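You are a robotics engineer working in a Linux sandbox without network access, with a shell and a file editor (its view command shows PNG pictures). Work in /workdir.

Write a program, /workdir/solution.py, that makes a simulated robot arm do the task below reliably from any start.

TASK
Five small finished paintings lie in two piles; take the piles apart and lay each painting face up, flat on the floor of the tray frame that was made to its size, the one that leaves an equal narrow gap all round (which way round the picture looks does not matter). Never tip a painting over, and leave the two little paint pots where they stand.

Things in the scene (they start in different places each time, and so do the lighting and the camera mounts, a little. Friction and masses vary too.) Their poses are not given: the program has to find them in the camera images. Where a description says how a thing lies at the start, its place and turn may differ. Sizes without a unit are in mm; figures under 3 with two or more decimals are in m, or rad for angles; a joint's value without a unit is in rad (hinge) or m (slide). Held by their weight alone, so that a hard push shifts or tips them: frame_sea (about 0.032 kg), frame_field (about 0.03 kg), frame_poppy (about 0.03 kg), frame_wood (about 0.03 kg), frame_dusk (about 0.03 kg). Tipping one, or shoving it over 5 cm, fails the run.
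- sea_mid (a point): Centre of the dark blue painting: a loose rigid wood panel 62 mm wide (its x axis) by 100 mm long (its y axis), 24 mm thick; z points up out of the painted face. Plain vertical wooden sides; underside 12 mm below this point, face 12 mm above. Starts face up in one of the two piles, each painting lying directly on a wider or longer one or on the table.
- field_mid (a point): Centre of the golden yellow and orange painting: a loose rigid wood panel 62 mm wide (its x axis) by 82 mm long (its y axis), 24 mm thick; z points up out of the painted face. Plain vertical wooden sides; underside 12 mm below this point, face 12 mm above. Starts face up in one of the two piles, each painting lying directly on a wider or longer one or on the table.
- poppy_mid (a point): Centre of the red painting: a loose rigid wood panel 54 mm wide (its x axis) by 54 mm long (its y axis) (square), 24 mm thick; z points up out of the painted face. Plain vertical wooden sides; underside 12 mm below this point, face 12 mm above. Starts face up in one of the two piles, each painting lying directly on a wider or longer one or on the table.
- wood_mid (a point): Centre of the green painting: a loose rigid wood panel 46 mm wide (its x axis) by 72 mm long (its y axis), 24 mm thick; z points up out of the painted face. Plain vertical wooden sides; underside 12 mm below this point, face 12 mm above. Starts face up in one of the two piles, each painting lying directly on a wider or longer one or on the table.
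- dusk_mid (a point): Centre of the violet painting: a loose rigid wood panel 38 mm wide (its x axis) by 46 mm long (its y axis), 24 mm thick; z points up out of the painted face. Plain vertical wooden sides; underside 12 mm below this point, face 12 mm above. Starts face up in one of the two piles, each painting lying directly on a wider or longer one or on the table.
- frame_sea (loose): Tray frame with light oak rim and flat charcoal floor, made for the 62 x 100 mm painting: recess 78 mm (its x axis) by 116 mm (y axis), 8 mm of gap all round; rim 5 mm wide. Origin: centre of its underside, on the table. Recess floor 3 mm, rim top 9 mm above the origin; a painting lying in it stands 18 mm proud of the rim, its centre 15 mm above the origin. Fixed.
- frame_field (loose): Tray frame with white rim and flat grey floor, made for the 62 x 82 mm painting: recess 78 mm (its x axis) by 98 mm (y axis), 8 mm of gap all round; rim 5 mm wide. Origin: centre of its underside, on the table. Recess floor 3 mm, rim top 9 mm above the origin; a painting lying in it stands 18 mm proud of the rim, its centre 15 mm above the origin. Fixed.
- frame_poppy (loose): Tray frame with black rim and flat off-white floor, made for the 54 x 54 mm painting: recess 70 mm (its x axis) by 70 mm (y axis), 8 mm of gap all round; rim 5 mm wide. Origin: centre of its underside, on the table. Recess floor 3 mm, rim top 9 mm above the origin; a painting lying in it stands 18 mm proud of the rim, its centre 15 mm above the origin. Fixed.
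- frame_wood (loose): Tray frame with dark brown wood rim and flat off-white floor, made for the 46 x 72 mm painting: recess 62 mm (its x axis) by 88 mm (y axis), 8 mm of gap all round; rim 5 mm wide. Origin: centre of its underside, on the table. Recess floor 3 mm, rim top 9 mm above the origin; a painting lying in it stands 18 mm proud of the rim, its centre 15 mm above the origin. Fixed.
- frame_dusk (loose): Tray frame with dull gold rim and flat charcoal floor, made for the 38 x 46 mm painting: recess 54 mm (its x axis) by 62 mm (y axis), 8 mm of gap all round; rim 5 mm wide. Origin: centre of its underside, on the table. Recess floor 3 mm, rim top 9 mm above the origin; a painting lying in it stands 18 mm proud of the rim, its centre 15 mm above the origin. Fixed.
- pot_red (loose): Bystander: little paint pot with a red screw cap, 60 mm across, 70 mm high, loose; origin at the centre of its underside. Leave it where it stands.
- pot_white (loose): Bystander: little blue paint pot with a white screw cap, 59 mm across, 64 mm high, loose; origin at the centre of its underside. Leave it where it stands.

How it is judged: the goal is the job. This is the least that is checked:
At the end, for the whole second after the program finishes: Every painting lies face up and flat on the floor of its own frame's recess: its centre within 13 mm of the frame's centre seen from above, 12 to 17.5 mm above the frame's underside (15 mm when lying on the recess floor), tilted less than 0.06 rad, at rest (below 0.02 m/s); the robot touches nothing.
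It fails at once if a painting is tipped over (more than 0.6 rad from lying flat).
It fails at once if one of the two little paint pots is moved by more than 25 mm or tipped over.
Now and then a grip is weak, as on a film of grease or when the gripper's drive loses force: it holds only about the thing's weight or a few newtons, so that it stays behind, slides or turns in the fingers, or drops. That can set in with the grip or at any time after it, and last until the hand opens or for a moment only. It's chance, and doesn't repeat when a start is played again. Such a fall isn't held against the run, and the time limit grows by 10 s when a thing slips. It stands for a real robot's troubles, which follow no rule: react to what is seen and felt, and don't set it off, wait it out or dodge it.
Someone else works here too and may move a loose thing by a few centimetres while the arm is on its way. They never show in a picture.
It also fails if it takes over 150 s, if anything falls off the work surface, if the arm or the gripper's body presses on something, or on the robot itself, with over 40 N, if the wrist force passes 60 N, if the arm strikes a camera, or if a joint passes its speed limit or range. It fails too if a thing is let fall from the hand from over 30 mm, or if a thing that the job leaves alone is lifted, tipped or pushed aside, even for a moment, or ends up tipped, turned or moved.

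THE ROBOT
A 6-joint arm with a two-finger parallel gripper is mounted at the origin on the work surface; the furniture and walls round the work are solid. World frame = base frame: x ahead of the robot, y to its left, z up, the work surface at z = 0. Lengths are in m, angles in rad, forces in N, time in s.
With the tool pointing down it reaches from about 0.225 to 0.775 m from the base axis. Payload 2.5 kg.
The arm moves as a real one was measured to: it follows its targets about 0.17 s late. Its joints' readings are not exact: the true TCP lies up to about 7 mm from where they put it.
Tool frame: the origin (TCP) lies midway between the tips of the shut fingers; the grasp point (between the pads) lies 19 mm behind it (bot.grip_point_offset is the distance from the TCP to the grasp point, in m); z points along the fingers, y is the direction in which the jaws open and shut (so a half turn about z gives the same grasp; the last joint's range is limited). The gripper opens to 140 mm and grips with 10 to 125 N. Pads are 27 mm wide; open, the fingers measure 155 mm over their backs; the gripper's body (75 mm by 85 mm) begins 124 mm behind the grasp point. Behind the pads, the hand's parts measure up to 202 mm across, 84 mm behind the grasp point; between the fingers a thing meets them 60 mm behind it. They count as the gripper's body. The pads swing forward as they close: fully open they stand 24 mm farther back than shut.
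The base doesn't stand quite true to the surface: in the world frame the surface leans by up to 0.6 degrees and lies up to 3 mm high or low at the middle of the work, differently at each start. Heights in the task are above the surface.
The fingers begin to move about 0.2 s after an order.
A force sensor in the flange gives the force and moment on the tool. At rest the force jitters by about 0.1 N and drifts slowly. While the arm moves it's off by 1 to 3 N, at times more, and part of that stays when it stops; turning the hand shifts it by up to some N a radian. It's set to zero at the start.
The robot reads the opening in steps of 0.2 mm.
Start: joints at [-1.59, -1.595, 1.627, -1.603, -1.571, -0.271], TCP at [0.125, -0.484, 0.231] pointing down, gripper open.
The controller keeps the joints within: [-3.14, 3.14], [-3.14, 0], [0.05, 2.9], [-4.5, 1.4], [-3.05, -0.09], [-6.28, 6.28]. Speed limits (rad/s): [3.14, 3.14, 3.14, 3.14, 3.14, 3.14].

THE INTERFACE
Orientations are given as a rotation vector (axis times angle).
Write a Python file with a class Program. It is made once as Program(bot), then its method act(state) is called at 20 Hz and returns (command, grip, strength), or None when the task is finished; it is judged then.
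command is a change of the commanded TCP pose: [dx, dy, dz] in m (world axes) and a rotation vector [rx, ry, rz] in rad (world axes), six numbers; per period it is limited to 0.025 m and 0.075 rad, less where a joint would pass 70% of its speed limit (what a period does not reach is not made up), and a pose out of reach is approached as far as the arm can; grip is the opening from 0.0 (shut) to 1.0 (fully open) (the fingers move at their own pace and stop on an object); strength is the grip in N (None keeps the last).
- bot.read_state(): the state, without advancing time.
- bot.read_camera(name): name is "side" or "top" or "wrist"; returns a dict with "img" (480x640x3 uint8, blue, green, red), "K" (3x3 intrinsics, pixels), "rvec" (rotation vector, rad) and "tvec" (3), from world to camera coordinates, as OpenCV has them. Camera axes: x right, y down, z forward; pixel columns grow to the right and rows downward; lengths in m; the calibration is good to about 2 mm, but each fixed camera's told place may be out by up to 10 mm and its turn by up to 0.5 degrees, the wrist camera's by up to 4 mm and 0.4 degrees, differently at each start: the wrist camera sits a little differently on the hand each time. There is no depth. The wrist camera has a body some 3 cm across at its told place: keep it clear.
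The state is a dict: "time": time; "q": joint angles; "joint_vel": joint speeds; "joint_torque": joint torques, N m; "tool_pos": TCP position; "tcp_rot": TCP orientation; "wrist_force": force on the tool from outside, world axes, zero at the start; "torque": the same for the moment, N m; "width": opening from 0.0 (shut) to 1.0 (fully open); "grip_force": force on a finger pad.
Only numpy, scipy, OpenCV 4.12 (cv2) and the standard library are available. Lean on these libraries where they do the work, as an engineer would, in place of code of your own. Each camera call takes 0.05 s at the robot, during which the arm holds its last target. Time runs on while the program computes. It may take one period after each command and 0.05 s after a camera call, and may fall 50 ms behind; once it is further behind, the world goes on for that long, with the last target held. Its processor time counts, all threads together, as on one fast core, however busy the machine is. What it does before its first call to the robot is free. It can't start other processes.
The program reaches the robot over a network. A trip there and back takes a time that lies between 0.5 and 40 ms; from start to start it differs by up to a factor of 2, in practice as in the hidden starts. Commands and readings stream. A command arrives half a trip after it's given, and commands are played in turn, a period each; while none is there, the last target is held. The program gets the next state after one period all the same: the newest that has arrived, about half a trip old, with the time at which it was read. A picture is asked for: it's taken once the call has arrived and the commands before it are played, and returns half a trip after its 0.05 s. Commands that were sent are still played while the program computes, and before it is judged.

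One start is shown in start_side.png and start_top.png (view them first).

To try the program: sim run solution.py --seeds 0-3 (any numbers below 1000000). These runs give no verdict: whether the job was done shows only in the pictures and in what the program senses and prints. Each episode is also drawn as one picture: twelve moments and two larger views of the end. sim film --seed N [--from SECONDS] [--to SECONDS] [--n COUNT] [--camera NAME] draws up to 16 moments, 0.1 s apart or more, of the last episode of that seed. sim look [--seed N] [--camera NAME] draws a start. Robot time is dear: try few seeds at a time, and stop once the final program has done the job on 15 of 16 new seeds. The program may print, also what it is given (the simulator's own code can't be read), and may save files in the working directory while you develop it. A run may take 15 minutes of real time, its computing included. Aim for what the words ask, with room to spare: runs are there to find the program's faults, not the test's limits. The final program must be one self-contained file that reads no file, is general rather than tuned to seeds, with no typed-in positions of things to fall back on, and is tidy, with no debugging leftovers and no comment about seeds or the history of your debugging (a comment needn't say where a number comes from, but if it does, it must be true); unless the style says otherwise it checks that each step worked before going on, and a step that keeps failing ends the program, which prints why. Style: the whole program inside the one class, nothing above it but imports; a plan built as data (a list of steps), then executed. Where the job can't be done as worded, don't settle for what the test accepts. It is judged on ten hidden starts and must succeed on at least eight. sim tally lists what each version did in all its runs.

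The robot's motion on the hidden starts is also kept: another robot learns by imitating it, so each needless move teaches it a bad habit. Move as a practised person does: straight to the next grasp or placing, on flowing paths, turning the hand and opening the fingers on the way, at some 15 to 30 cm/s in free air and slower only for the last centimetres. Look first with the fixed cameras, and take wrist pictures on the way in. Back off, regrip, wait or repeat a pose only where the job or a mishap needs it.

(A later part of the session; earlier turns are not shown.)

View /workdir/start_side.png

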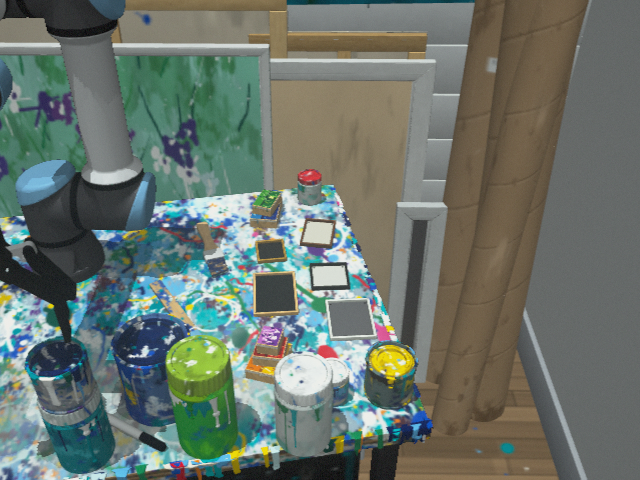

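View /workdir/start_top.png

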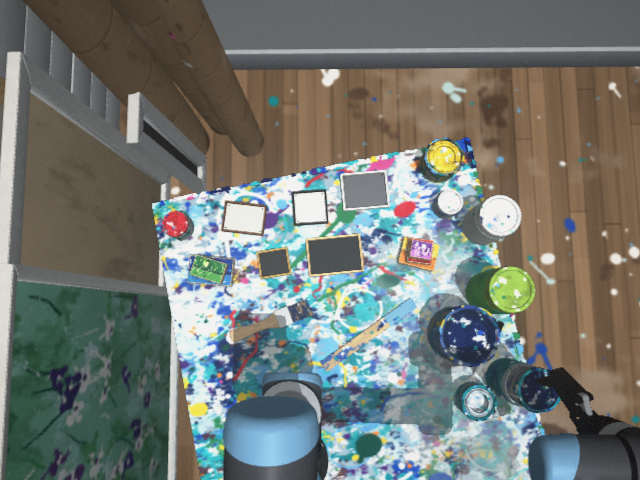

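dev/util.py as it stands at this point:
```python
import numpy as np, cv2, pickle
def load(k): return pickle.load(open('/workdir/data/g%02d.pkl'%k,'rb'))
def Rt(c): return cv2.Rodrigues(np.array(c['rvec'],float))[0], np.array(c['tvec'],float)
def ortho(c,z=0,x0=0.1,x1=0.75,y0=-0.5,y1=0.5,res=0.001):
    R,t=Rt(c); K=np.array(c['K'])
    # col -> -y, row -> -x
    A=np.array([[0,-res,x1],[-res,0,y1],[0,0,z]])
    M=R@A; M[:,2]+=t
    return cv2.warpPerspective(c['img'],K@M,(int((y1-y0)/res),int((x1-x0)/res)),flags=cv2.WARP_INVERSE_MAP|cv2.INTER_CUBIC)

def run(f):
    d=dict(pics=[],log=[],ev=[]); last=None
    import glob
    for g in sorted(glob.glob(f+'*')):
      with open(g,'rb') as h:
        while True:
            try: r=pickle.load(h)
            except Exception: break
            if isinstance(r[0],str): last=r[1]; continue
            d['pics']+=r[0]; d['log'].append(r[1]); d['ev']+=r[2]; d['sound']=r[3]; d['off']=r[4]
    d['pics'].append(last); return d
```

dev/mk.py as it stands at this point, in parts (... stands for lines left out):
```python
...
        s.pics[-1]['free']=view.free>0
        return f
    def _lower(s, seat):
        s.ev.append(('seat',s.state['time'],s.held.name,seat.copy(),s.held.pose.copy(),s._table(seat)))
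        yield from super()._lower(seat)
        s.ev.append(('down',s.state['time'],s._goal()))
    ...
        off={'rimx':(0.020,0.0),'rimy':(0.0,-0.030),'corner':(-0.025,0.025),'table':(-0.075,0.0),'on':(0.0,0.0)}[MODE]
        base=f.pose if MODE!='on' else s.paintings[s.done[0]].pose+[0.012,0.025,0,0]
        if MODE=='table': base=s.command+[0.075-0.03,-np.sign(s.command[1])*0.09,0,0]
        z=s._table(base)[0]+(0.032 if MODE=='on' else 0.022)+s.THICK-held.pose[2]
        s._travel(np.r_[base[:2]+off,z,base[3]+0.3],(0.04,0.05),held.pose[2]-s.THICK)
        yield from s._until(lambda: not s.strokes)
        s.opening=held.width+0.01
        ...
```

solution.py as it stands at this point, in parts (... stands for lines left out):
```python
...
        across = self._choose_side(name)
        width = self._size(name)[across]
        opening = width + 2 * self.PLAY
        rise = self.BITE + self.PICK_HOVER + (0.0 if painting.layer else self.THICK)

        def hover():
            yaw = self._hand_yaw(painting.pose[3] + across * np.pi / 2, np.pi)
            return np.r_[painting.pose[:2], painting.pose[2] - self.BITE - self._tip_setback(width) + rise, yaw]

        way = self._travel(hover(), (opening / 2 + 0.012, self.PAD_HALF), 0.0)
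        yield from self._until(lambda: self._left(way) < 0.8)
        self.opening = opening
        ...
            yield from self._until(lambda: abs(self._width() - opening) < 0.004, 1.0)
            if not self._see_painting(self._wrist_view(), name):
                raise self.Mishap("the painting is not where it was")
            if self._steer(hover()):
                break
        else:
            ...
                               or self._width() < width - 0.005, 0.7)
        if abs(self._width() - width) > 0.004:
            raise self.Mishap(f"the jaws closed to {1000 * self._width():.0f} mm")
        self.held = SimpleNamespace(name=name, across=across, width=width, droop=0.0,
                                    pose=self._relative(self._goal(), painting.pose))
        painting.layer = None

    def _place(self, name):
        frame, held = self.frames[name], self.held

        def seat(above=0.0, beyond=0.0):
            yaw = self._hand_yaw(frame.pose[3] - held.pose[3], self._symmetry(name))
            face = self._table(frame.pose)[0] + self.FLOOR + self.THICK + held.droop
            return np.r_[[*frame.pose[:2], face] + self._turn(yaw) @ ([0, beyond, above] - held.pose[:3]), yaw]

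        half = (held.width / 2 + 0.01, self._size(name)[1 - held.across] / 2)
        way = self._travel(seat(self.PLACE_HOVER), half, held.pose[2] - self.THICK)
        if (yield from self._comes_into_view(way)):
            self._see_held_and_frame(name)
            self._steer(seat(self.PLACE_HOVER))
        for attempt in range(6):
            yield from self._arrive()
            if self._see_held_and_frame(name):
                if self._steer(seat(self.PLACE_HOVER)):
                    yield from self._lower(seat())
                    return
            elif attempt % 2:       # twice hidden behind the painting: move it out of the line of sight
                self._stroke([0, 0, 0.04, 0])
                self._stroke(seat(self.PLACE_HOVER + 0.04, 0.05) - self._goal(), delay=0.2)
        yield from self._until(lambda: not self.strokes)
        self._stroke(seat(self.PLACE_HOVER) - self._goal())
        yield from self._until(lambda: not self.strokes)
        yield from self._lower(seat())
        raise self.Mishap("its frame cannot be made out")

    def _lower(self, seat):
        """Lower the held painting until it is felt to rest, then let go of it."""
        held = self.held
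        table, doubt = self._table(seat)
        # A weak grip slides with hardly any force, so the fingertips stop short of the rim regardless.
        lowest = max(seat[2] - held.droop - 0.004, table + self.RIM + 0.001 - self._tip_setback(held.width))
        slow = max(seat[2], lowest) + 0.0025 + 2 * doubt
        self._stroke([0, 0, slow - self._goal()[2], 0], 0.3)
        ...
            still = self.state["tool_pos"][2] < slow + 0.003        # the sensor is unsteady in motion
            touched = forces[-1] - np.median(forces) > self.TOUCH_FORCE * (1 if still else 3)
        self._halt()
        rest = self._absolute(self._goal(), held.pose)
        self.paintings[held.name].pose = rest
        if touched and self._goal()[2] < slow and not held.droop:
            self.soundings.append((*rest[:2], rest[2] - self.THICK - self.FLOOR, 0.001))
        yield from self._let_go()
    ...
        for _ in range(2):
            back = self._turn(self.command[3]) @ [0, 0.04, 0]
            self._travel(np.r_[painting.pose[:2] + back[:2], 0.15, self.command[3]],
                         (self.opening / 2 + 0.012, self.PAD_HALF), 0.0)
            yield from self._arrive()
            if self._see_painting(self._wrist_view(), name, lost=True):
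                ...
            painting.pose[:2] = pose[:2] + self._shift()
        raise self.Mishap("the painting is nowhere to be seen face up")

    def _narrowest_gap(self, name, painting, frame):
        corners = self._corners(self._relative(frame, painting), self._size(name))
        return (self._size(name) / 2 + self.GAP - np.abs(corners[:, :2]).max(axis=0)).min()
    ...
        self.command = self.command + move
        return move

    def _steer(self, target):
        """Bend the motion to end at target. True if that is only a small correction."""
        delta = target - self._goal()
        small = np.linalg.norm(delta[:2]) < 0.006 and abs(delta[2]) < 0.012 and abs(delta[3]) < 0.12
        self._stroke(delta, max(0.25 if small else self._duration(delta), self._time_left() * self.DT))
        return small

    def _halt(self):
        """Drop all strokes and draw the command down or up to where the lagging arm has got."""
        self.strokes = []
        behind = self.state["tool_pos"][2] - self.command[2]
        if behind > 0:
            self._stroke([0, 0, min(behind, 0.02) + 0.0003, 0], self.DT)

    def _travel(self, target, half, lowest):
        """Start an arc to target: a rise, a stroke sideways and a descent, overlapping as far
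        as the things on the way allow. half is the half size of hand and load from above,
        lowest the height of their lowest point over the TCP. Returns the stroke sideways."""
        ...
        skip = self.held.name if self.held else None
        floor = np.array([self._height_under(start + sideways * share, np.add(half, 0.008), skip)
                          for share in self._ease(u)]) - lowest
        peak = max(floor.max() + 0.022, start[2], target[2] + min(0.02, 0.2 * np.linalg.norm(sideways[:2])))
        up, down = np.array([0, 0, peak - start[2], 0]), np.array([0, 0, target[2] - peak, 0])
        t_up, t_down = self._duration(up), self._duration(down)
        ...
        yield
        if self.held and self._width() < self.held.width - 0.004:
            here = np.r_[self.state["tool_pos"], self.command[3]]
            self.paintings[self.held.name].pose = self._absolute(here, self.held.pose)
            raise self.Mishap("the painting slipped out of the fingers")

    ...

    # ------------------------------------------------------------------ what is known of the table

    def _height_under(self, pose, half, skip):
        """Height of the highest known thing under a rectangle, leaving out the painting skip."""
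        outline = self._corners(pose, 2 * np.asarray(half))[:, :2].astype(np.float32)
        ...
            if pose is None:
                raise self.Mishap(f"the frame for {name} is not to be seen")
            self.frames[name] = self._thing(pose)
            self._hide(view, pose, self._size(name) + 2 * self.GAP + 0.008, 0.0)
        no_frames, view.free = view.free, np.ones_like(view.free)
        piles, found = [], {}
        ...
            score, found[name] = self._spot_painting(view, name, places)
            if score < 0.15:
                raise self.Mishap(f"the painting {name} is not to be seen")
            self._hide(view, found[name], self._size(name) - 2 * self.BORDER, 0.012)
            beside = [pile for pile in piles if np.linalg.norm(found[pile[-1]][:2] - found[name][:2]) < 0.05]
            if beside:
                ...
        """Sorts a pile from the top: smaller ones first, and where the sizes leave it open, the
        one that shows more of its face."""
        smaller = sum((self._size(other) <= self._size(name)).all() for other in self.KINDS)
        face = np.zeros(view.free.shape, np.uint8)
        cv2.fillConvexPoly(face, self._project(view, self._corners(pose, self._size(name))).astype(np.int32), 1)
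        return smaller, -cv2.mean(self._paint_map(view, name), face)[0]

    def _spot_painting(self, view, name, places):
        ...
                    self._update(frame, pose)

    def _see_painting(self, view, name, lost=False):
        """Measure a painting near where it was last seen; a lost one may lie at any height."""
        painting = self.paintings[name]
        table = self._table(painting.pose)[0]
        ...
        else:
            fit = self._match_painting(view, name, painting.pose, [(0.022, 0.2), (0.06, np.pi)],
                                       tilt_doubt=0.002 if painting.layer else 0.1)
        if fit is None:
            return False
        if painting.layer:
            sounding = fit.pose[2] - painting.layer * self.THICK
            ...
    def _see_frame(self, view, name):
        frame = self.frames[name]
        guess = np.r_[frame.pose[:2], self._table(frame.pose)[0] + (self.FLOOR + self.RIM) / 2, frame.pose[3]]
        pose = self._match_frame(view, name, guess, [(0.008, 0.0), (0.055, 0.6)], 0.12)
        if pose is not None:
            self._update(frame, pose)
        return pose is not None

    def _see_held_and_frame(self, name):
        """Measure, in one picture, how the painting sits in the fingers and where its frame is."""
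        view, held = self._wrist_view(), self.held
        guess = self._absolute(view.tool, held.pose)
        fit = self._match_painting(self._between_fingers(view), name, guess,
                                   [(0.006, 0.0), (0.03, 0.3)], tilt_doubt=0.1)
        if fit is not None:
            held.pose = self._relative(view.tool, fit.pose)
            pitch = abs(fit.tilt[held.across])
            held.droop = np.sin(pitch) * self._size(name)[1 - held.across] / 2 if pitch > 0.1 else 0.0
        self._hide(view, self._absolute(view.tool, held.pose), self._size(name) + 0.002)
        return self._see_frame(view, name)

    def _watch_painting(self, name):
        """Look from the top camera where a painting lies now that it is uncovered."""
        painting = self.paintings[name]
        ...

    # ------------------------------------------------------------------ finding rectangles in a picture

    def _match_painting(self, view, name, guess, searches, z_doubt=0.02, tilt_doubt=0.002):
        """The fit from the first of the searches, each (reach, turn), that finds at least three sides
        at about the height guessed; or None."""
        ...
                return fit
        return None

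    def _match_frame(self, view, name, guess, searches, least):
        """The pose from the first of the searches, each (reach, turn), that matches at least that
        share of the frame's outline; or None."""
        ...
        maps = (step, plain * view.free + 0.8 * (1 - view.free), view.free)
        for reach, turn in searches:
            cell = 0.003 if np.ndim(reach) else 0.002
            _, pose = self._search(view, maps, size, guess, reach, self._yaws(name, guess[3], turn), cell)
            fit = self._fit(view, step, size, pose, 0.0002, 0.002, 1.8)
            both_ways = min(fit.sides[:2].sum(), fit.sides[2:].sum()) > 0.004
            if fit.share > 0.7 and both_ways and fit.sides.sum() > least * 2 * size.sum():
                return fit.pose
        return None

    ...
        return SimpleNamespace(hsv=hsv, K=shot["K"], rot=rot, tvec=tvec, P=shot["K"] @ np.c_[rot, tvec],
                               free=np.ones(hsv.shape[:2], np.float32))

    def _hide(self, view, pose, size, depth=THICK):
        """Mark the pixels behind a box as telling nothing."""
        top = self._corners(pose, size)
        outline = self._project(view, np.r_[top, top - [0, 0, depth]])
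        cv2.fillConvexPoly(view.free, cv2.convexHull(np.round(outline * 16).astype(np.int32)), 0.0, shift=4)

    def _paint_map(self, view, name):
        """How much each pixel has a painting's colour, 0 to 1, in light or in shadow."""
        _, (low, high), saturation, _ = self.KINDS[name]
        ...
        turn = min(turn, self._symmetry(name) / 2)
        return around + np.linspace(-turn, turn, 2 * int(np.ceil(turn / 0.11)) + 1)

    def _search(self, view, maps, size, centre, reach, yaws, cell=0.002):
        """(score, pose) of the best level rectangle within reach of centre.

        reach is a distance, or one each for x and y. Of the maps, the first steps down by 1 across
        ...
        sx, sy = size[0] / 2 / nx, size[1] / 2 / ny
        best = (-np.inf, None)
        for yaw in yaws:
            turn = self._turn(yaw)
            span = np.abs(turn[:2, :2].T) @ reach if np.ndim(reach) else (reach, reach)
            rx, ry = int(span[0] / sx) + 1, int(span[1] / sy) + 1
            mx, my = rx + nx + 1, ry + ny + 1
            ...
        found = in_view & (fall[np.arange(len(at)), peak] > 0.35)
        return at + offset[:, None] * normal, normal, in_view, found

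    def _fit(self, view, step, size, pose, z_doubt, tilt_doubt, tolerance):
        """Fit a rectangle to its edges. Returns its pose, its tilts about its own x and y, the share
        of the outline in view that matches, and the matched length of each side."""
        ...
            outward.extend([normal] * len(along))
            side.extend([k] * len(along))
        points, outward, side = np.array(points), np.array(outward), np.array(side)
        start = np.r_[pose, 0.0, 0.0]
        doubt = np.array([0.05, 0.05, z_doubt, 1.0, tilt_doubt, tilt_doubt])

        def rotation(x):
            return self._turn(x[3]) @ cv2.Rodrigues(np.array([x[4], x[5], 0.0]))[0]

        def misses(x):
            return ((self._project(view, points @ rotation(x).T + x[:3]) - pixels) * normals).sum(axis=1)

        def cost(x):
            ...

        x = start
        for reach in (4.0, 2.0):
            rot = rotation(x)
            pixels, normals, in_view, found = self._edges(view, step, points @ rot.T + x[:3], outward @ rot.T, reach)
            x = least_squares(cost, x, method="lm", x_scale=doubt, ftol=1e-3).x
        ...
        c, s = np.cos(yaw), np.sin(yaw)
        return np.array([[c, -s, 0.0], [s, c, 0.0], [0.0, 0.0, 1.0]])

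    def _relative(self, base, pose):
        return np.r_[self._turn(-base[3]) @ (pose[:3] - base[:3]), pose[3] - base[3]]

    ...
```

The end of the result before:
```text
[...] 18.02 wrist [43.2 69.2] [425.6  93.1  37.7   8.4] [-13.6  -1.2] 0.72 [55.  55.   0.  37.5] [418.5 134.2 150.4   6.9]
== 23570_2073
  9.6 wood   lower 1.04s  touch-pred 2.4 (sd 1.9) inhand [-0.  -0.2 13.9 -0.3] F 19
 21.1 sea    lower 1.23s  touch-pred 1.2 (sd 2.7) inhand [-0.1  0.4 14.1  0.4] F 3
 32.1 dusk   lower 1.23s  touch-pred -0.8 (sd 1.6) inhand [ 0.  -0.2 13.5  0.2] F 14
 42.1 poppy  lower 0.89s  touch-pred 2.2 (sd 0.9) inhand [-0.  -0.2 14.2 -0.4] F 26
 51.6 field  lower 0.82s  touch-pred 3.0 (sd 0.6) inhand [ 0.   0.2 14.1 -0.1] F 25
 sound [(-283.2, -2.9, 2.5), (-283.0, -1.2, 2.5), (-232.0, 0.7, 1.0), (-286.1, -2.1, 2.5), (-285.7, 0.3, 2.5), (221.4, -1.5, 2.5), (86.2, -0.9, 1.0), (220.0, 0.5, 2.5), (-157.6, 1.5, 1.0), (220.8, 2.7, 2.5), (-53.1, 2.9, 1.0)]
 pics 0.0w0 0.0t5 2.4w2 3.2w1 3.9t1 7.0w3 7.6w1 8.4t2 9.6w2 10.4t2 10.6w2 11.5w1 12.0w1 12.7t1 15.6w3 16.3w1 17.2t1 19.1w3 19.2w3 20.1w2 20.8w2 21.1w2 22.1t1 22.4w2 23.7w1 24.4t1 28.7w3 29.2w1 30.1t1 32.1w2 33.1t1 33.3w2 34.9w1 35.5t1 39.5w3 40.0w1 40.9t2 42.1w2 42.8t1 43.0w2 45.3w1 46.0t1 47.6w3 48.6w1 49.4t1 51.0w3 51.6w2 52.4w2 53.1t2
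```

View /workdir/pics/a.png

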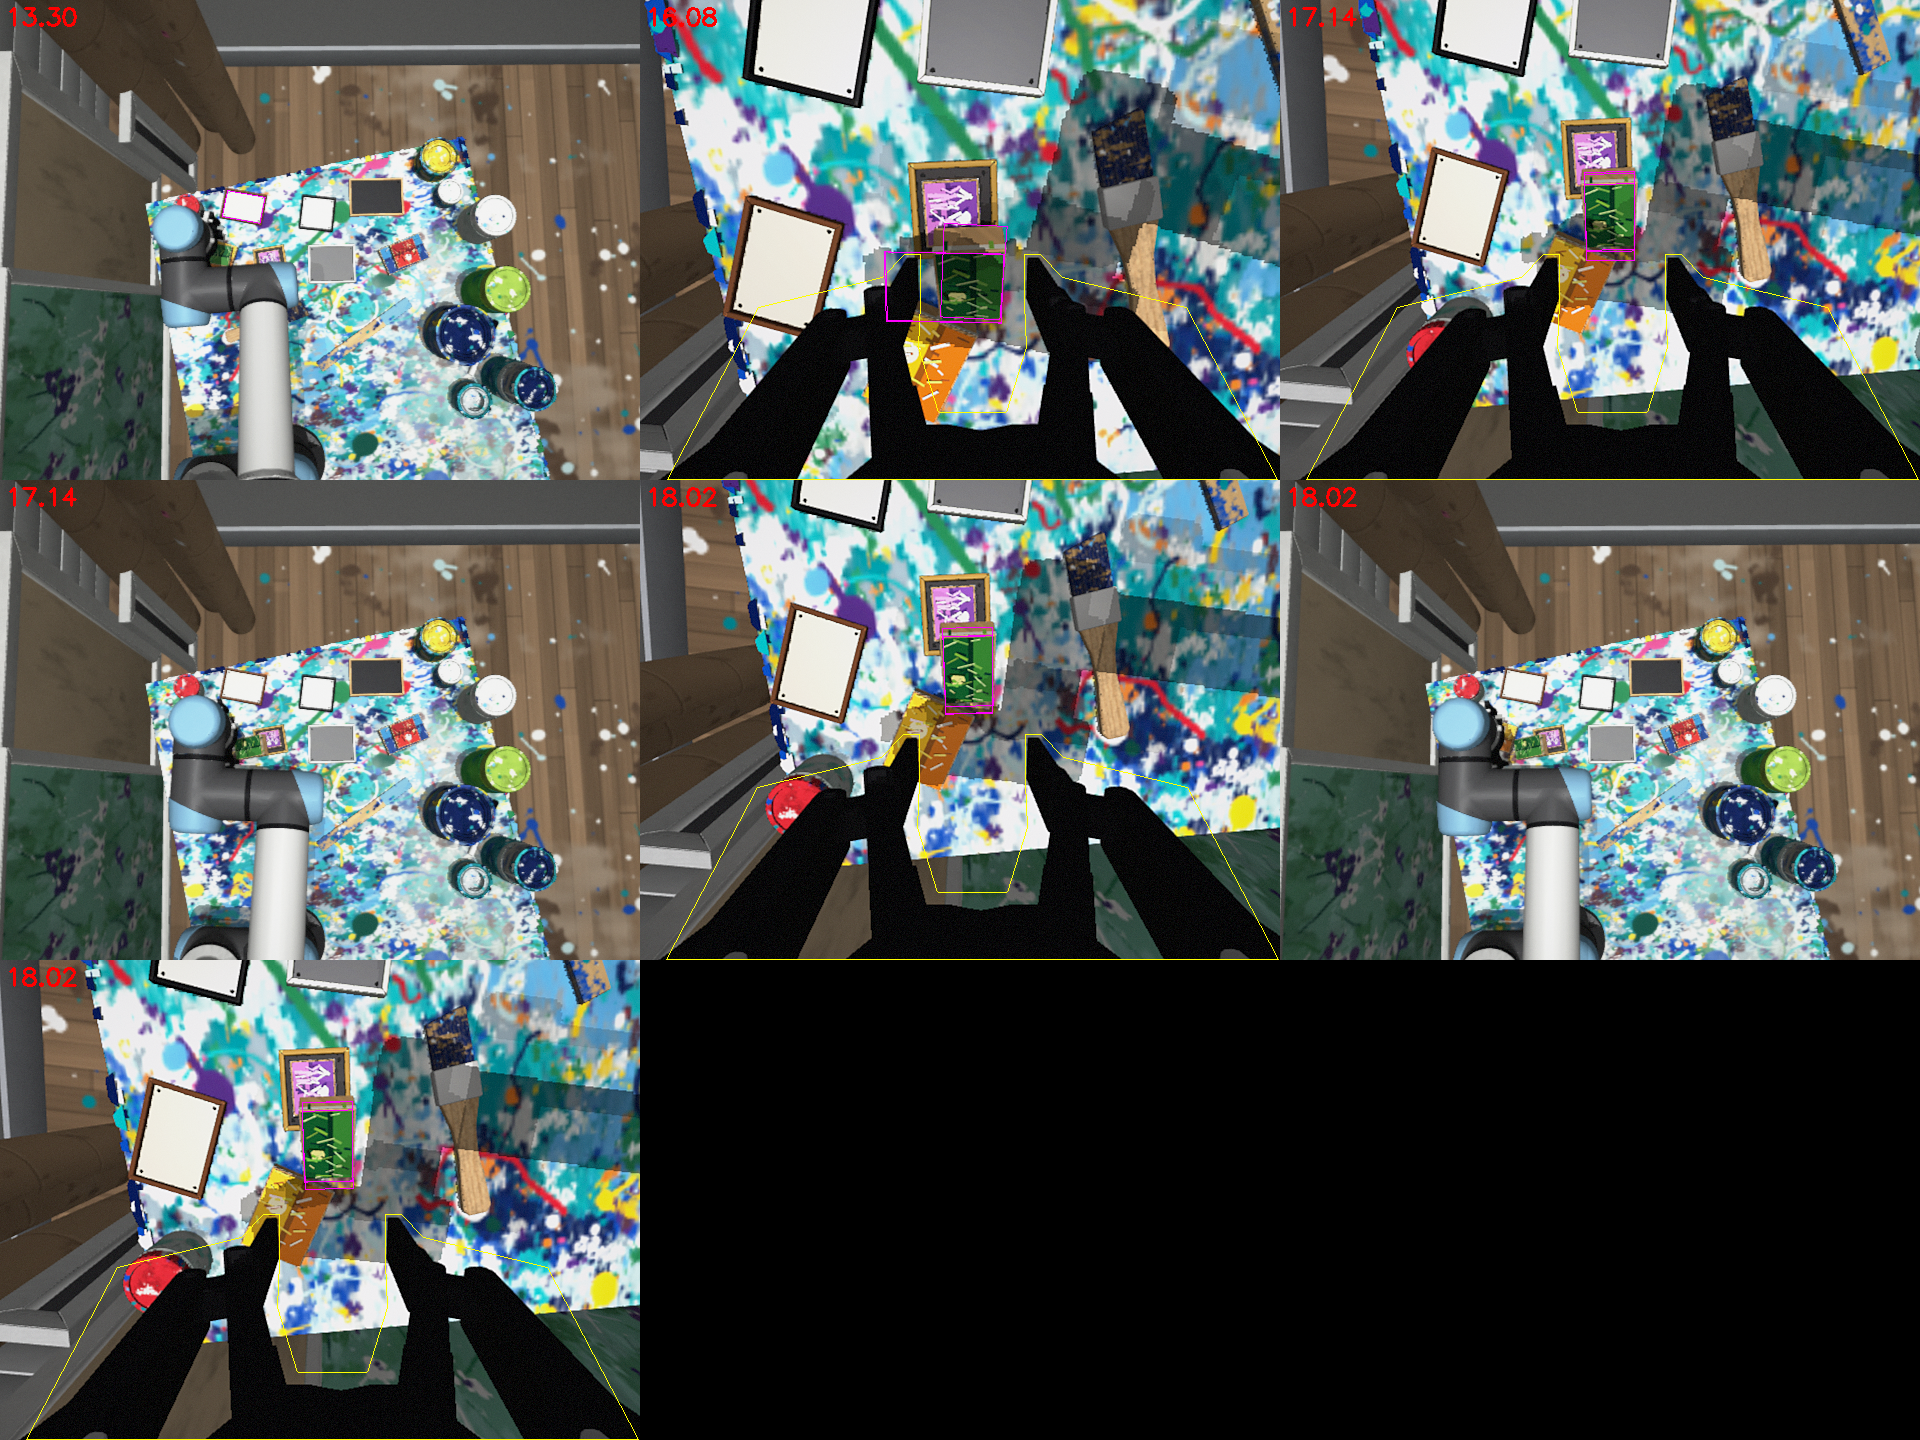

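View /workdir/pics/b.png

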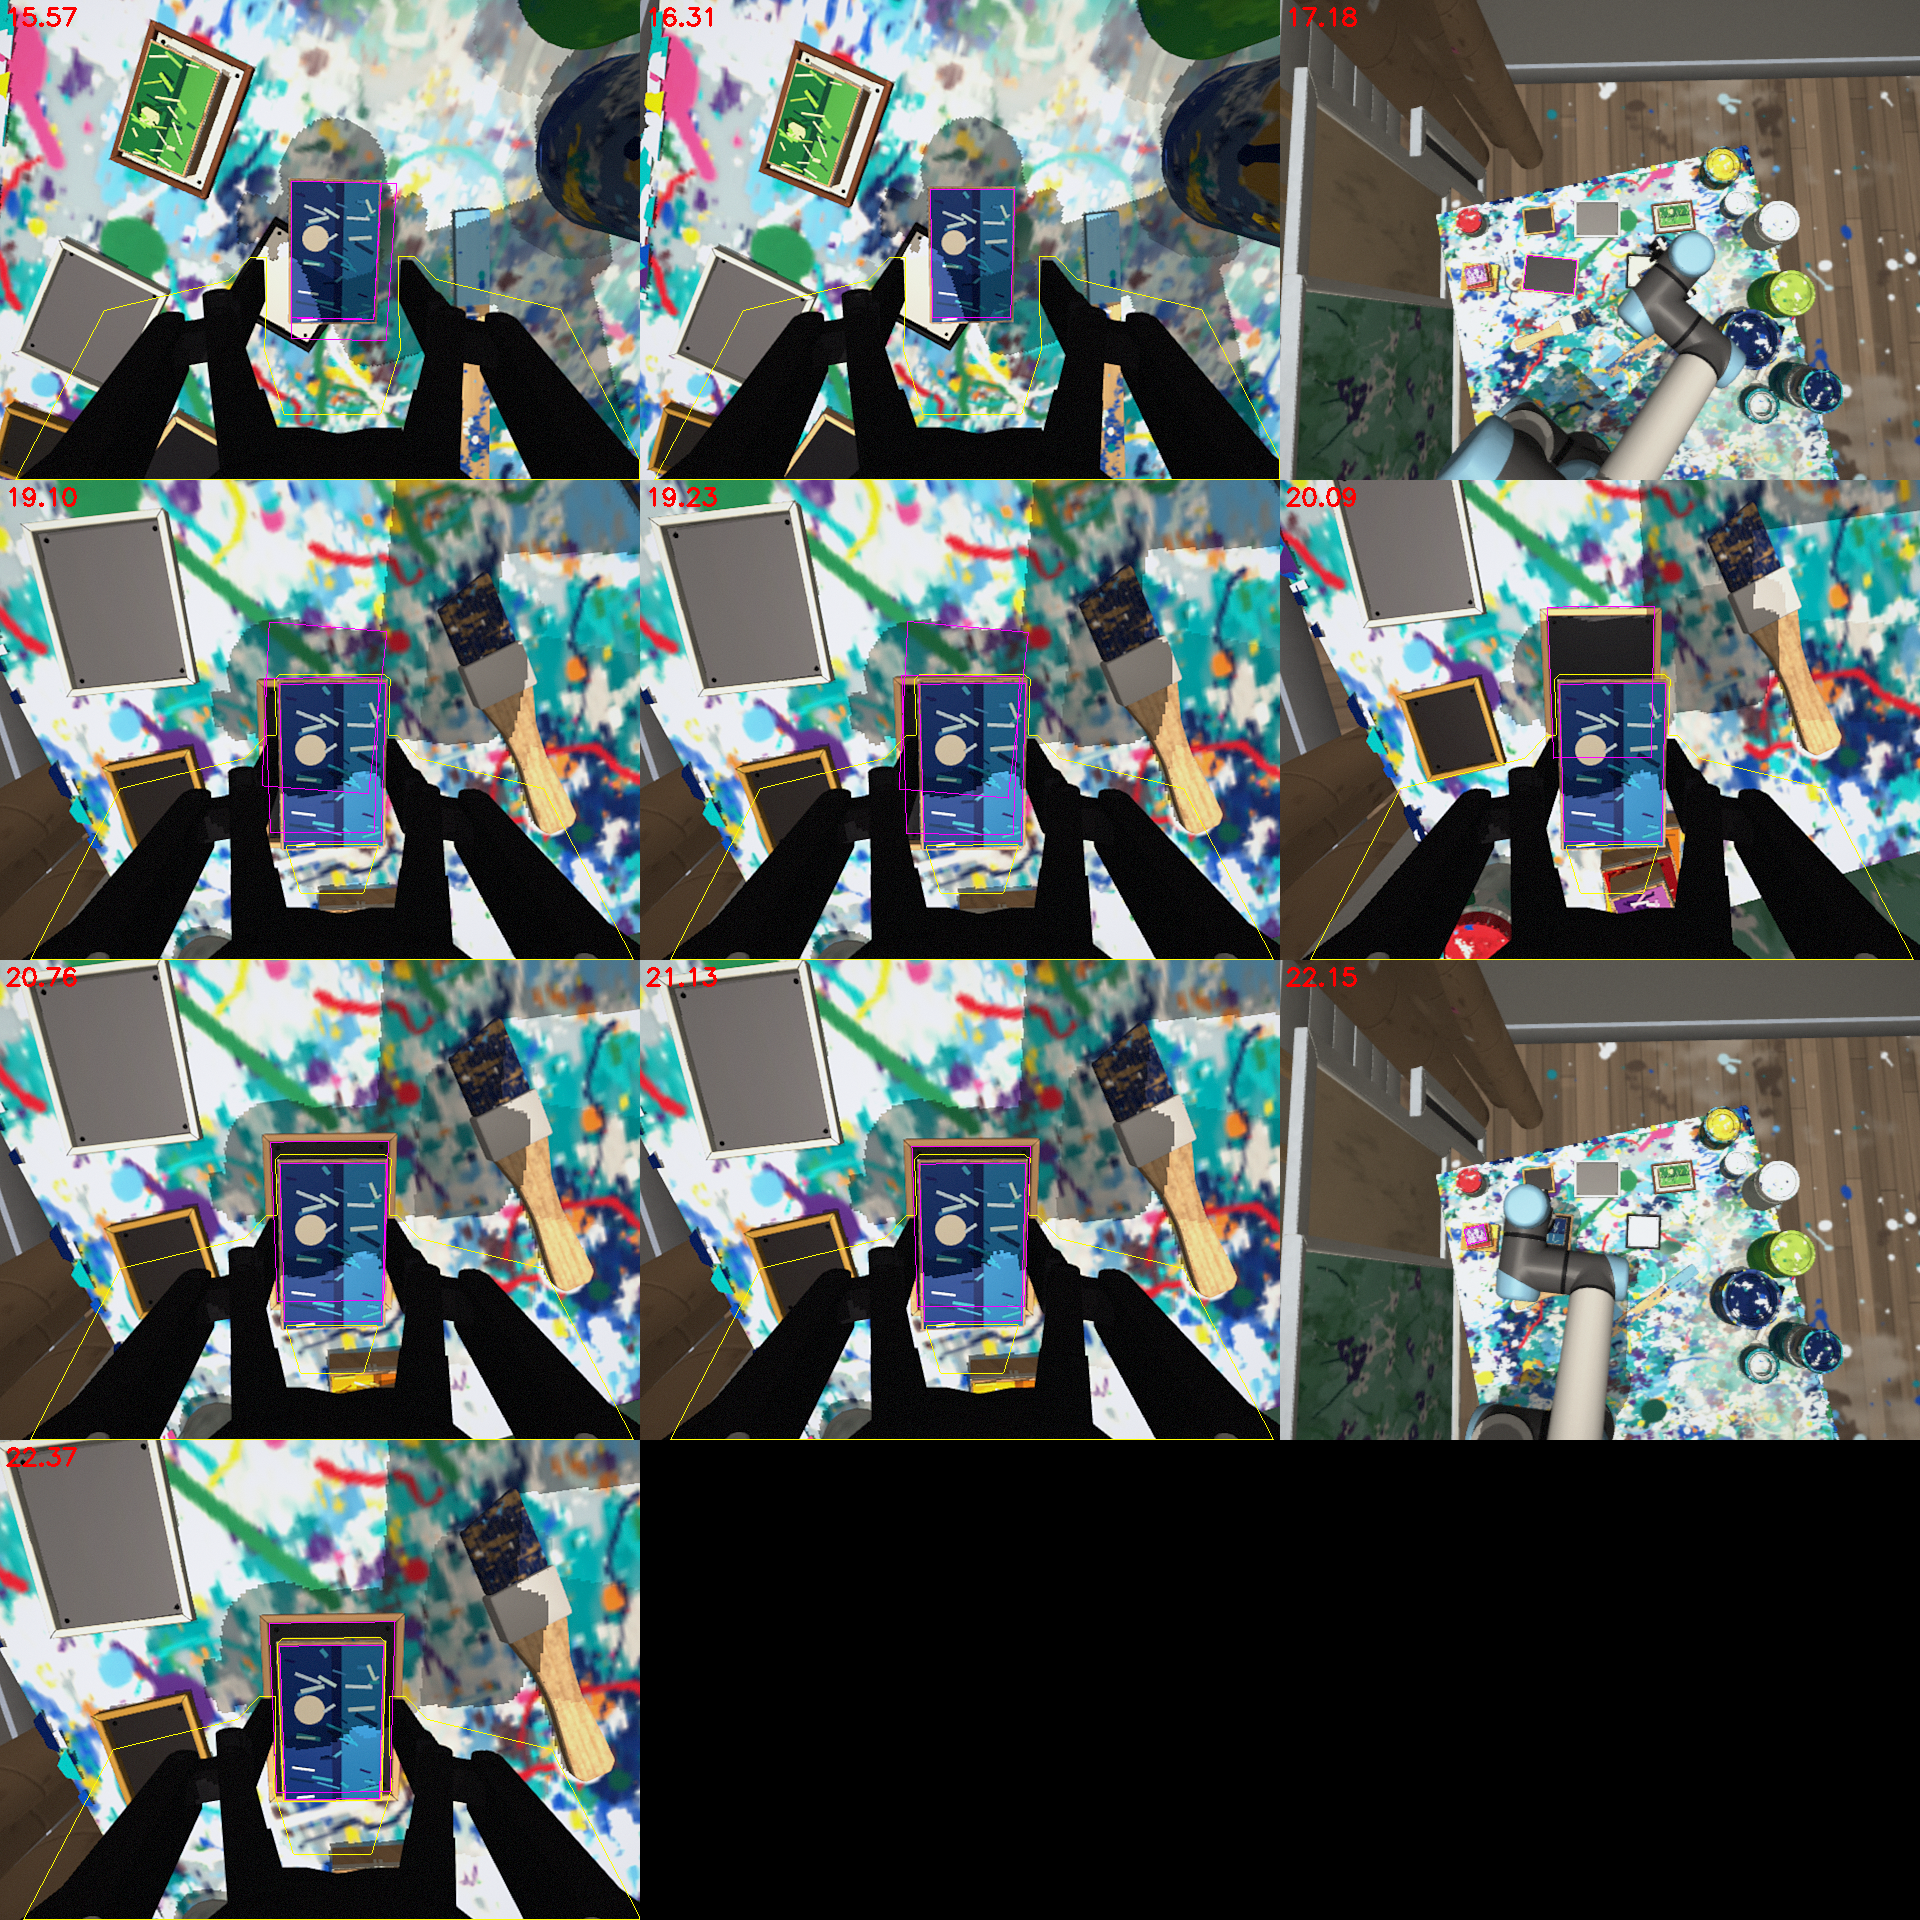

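```bash
cd /workdir; python3 - <<'E'
s=open('solution.py').read()
def rep(a,b):
    global s
    assert s.count(a)==1,(s.count(a),a); s=s.replace(a,b)
def block(a,b,new):
    global s
    i=s.index(a); j=s.index(b,i); s=s[:i]+new+s[j:]
# tilt-aware search and fit
rep("def _search(self, view, maps, size, centre, reach, yaws, cell=0.002):","def _search(self, view, maps, size, centre, reach, yaws, tilt=(0, 0), cell=0.002):")
rep("of the best level rectangle","of the best rectangle")
rep("            turn = self._turn(yaw)\n            span","            turn = self._attitude(yaw, tilt)\n            span")
rep("self._yaws(name, guess[3], turn), cell)","self._yaws(name, guess[3], turn), cell=cell)")
rep("def _fit(self, view, step, size, pose, z_doubt, tilt_doubt, tolerance):","def _fit(self, view, step, size, pose, tilt, z_doubt, tilt_doubt, tolerance):")
rep("start = np.r_[pose, 0.0, 0.0]","start = np.r_[pose, tilt]")
rep('''        def rotation(x):
            return self._turn(x[3]) @ cv2.Rodrigues(np.array([x[4], x[5], 0.0]))[0]

''','')
rep("points @ rotation(x).T + x[:3]","points @ self._attitude(x[3], x[4:]).T + x[:3]")
rep("rot = rotation(x)","rot = self._attitude(x[3], x[4:])")
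rep('''    def _relative(''','''    def _attitude(self, yaw, tilt):
        return self._turn(yaw) @ cv2.Rodrigues(np.array([tilt[0], tilt[1], 0.0]))[0]

    def _relative(''')
rep("self._fit(view, step, size, pose, 0.0002, 0.002, 1.8)","self._fit(view, step, size, pose, (0, 0), 0.0002, 0.002, 1.8)")
block("    def _match_painting(","    def _match_frame(",'''    def _match_painting(self, view, name, guess, searches, tilt=None, z_doubt=0.02):
        """The fit from the first of the searches, each (reach, turn), that finds at least three sides
        at about the height guessed; or None. Without a guess at its tilt, the painting lies level."""
        size = self._size(name) - 2 * self.BORDER
        paint = self._paint_map(view, name)
        maps = (paint, np.minimum(paint, view.free), view.free)
        tilt, tilt_doubt = ((0, 0), 0.002) if tilt is None else (tilt, 0.1)
        for reach, turn in searches:
            _, pose = self._search(view, maps, size, guess, reach, self._yaws(name, guess[3], turn), tilt)
            fit = self._fit(view, paint, size, pose, tilt, z_doubt, tilt_doubt, 1.2)
            if fit.share > 0.85 and np.sort(fit.sides)[1] > 0.015 and abs(fit.pose[2] - guess[2]) < 0.018:
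                return fit
        return None

''')
block("        if lost:\n","        if fit is None:\n            return False",'''        if lost:
            ways_to_lie = [(layer, (0, 0)) for layer in (1, 2, 3)]
            ways_to_lie += [(1.5, lean) for lean in ((0.35, 0), (-0.35, 0), (0, 0.35), (0, -0.35))]
            fits = [self._match_painting(view, name, np.r_[painting.pose[:2], table + layer * self.THICK, 0.0],
                                         [(0.08, np.pi)], tilt) for layer, tilt in ways_to_lie]
            fit = max(filter(None, fits), key=lambda fit: fit.sides.sum() - 0.02 * np.hypot(*fit.tilt), default=None)
        else:
            fit = self._match_painting(view, name, painting.pose, [(0.022, 0.2), (0.06, np.pi)],
                                       None if painting.layer else painting.tilt)
''')
rep("a lost one may lie at any height.","a lost one may lie on others, or lean.")
block("    def _see_held_and_frame(","    def _watch_painting(",'''    def _see_held_and_frame(self, name):
        """Measure, in one picture, how the painting sits in the fingers and where its frame is."""
        view, held = self._wrist_view(), self.held
        fit = self._match_painting(self._between_fingers(view), name, self._absolute(view.tool, held.face),
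                                   [(0.006, 0.0), (0.03, 0.3)], held.tilt)
        if fit is not None:
            self._hold(name, held.across, self._relative(view.tool, fit.pose), fit.tilt)
        self._hide(view, self._absolute(view.tool, self.held.face), self._size(name) + 0.002, self.held.tilt)
        return self._see_frame(view, name)

''')
rep('''    def _hide(self, view, pose, size, depth=THICK):
        """Mark the pixels behind a box as telling nothing."""
        top = self._corners(pose, size)
        outline = self._project(view, np.r_[top, top - [0, 0, depth]])
''','''    def _hide(self, view, pose, size, tilt=(0, 0), depth=THICK):
        """Mark the pixels behind a box as telling nothing."""
        box = np.array(list(itertools.product((-0.5, 0.5), (-0.5, 0.5), (-1, 0)))) * [*size, depth]
        outline = self._project(view, box @ self._attitude(pose[3], tilt).T + pose[:3])
''')
rep("2 * self.GAP + 0.008, 0.0)","2 * self.GAP + 0.008, depth=0.0)")
rep("2 * self.BORDER, 0.012)","2 * self.BORDER, depth=self.THICK / 2)")
rep('''        self.held = SimpleNamespace(name=name, across=across, width=width, droop=0.0,
                                    pose=self._relative(self._goal(), painting.pose))
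''','''        self._hold(name, across, self._relative(self._goal(), painting.pose), painting.tilt * np.eye(2)[across])
''')
rep('''    def _narrowest_gap(''','''    def _hold(self, name, across, face, tilt):
        """Note how a painting sits in the fingers. face is the pose of its face from the tool; flat is
        where that would be once the painting has sunk level about its lowest edge."""
        flat, pitch = face.copy(), abs(tilt[across])
        askew = pitch > 0.07
        if askew:
            half = self._size(name)[1 - across] / 2
            downhill = self._attitude(face[3], tilt * np.eye(2)[across])[:2, 2] / np.sin(pitch)
            flat[:2] -= downhill * (half * (1 - np.cos(pitch)) + self.THICK * np.sin(pitch))
            flat[2] -= half * np.sin(pitch) - self.THICK * (1 - np.cos(pitch))
        self.held = SimpleNamespace(name=name, across=across, width=self._size(name)[across],
                                    face=face, tilt=tilt, flat=flat, askew=askew)

    def _narrowest_gap(''')
block("    def _place(","    def _lower(",'''    def _place(self, name):
        frame = self.frames[name]
        half = (self.held.width / 2 + 0.01, self._size(name)[1 - self.held.across] / 2)

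        def seat(above=0.0, beyond=0.0):
            flat = self.held.flat
            yaw = self._hand_yaw(frame.pose[3] - flat[3], self._symmetry(name))
            face = self._table(frame.pose)[0] + self.FLOOR + self.THICK
            return np.r_[[*frame.pose[:2], face] + self._turn(yaw) @ ([0, beyond, above] - flat[:3]), yaw]

        way = self._travel(seat(self.PLACE_HOVER), half)
        if (yield from self._comes_into_view(way)):
            self._see_held_and_frame(name)
            self._steer(seat(self.PLACE_HOVER))
        for attempt in range(6):
            yield from self._arrive()
            if self._see_held_and_frame(name):
                if self._correct(seat(self.PLACE_HOVER), half):
                    yield from self._lower(seat())
                    return
            elif attempt % 2:       # twice hidden behind the painting: move that out of the line of sight
                aside = seat(self.PLACE_HOVER + 0.02, 0.035)
                aside[2] = max(aside[2], self._clearance(aside, half) + 0.015)
                self._travel(aside, half)
        self._travel(seat(self.PLACE_HOVER), half)
        yield from self._arrive()
        yield from self._lower(seat())
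        raise self.Mishap("its frame cannot be made out")

''')
rep("seat[2] - held.droop - 0.004","seat[2] - 0.004")
rep('''self._absolute(self._goal(), held.pose)
        self.paintings[held.name].pose = rest
''','''self._absolute(self._goal(), held.flat)
        self.paintings[held.name].pose, self.paintings[held.name].tilt = rest, np.zeros(2)
''')
rep("and not held.droop:","and not held.askew:")
rep("self._absolute(here, self.held.pose)","self._absolute(here, self.held.face)")
rep('''        way = self._travel(hover(), (opening / 2 + 0.012, self.PAD_HALF), 0.0)''','''        way = self._travel(hover(), half)''')
rep('''        rise = self.BITE + self.PICK_HOVER''','''        half = (opening / 2 + 0.012, self.PAD_HALF)
        rise = self.BITE + self.PICK_HOVER''')
rep("            if self._steer(hover()):","            if self._correct(hover(), half):")
rep("(self.opening / 2 + 0.012, self.PAD_HALF), 0.0)","(self.opening / 2 + 0.012, self.PAD_HALF))")
block("    def _steer(","    def _halt(",'''    def _steer(self, target):
        """Bend the motion under way so that it ends at target."""
        delta = target - self._goal()
        self._stroke(delta, max(self._duration(delta) - 0.05, self._time_left() * self.DT))

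    def _correct(self, target, half):
        """Make for target. True if it is so near that the hand can go on down meanwhile."""
        delta = target - self._goal()
        near = np.linalg.norm(delta[:2]) < 0.007 and abs(delta[2]) < 0.012 and abs(delta[3]) < 0.12
        if near:
            self._stroke(delta, 0.25)
        else:
            self._travel(target, half)
        return near

''')
block("    def _travel(","        peak = max(",'''    def _travel(self, target, half):
        """Start an arc to target: a rise, a stroke sideways and a descent, overlapping as far as
        the things on the way allow. half is the half size of fingers and load seen from above.
        Returns the stroke sideways."""
        start = self._goal()
        sideways = (target - start) * [1, 1, 0, 1]
        duration = self._duration(sideways)
        u = np.linspace(0.04, 1, 25)
        floor = np.array([self._clearance(start + sideways * share, half) for share in self._ease(u)])
''')
rep('''    def _height_under(''','''    def _clearance(self, pose, half):
        """The TCP height at which fingers and load would just graze what lies near pose."""
        if self.held:
            return self._height_under(pose, np.add(half, 0.008), self.held.name) + self.THICK - self.held.flat[2]
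        return self._height_under(pose, np.add(half, 0.008), None)

    def _height_under(''')
rep("[(0.008, 0.0), (0.055, 0.6)], 0.12)","[(0.03, 0.05), (0.055, 0.6)], 0.12)")
rep('''            if fit.share > 0.7 and both_ways and fit.sides.sum() > least * 2 * size.sum():
''','''            floor = self._inside(view, fit.pose, size - 0.002) * view.free
            plain_floor = cv2.mean(plain, (floor > 0).astype(np.uint8))[0] > 0.6
            if fit.share > 0.7 and both_ways and plain_floor and fit.sides.sum() > least * 2 * size.sum():
''')
rep('''        face = np.zeros(view.free.shape, np.uint8)
        cv2.fillConvexPoly(face, self._project(view, self._corners(pose, self._size(name))).astype(np.int32), 1)
        return smaller, -cv2.mean(self._paint_map(view, name), face)[0]''','''        return smaller, -cv2.mean(self._paint_map(view, name), self._silhouette(view, pose, self._size(name)))[0]''')
block("    def _hide(","    def _paint_map(",'''    def _silhouette(self, view, pose, size, tilt=(0, 0), depth=0.0):
        """The mask of the pixels that a box covers."""
        box = np.array(list(itertools.product((-0.5, 0.5), (-0.5, 0.5), (-1, 0)))) * [*size, depth]
        outline = self._project(view, box @ self._attitude(pose[3], tilt).T + pose[:3])
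        hull = cv2.convexHull(np.round(outline * 16).astype(np.int32))
        return cv2.fillConvexPoly(np.zeros(view.free.shape, np.uint8), hull, 1, shift=4)

    def _hide(self, view, pose, size, tilt=(0, 0), depth=THICK):
        """Mark the pixels behind a box as telling nothing."""
        view.free[self._silhouette(view, pose, size, tilt, depth) > 0] = 0

''')
rep('''            floor = self._inside(view, fit.pose, size - 0.002) * view.free
            plain_floor = cv2.mean(plain, (floor > 0).astype(np.uint8))[0] > 0.6
''','''            floor = self._silhouette(view, fit.pose, size - 0.002) & (view.free > 0)
            plain_floor = cv2.mean(plain, floor)[0] > 0.6
''')
open('solution.py','w').write(s)
s=open('dev/mk.py').read().replace("s.held.pose","s.held.face").replace("-held.pose[2]\n","-held.face[2]\n").replace(",(0.04,0.05),held.pose[2]-s.THICK)",",(0.04,0.05))")
open('dev/mk.py','w').write(s)
E
cat > dev/t5.py <<'E'
import sys,glob,time; sys.path.insert(0,'/workdir')
from util import *
from solution import Program
np.set_printoptions(precision=1,suppress=True,linewidth=170)
def view(p,c):
    v=p._view(c); v.P=c['fits'][0][5]; v.free=c['free'].astype(np.float32); return v
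d=run(glob.glob('../data/r23571_2071*.pkl')[0])
for c in d['pics']:
    if c['name']=='wrist' and 16<c['t']<19:
        p=Program(None); p.paintings['wood']=p._thing(np.array([.426,.07,.05,0]),layer=None,tilt=np.zeros(2)); t=time.process_time()
        ok=p._see_painting(view(p,c),'wood',True); w=p.paintings['wood']; print(ok,w.pose*[1e3,1e3,1e3,57],w.tilt*57,time.process_time()-t)
d=run(glob.glob('../data/r23570_2073*.pkl')[0])
for c in d['pics']:
    if c['name']=='wrist' and 19<c['t']<22:
        p=Program(None); p.frames['sea']=p._thing(np.array([.430,.058,.006,-.13])); t=time.process_time()
        ok=p._see_frame(view(p,c),'sea'); print(c['t'],ok,p.frames['sea'].pose*[1e3,1e3,1e3,57],time.process_time()-t)
E
cd dev; python3 t5.py
```

```text
False [426.  70.  50.   0.] [0. 0.] 0.6879109779999999
True [425.7  90.3  37.3   8.2] [-28.5  -0.8] 0.654677459
True [426.   90.1  37.2   8.2] [-27.9  -0.4] 0.6613816909999999
True [426.1  90.   37.4   8.3] [-27.9  -0.4] 0.6471655950000001
19.1 False [430.   58.    6.   -7.4] 0.06867768100000005
19.225 False [430.   58.    6.   -7.4] 0.06763983499999959
20.0917 True [439.3  72.5   6.2  -7.4] 0.018937406000000045
20.7583 True [439.3  72.3   6.   -7.3] 0.01899199100000004
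21.1333 True [439.8  72.6   6.   -7.6] 0.019190629999999764
```

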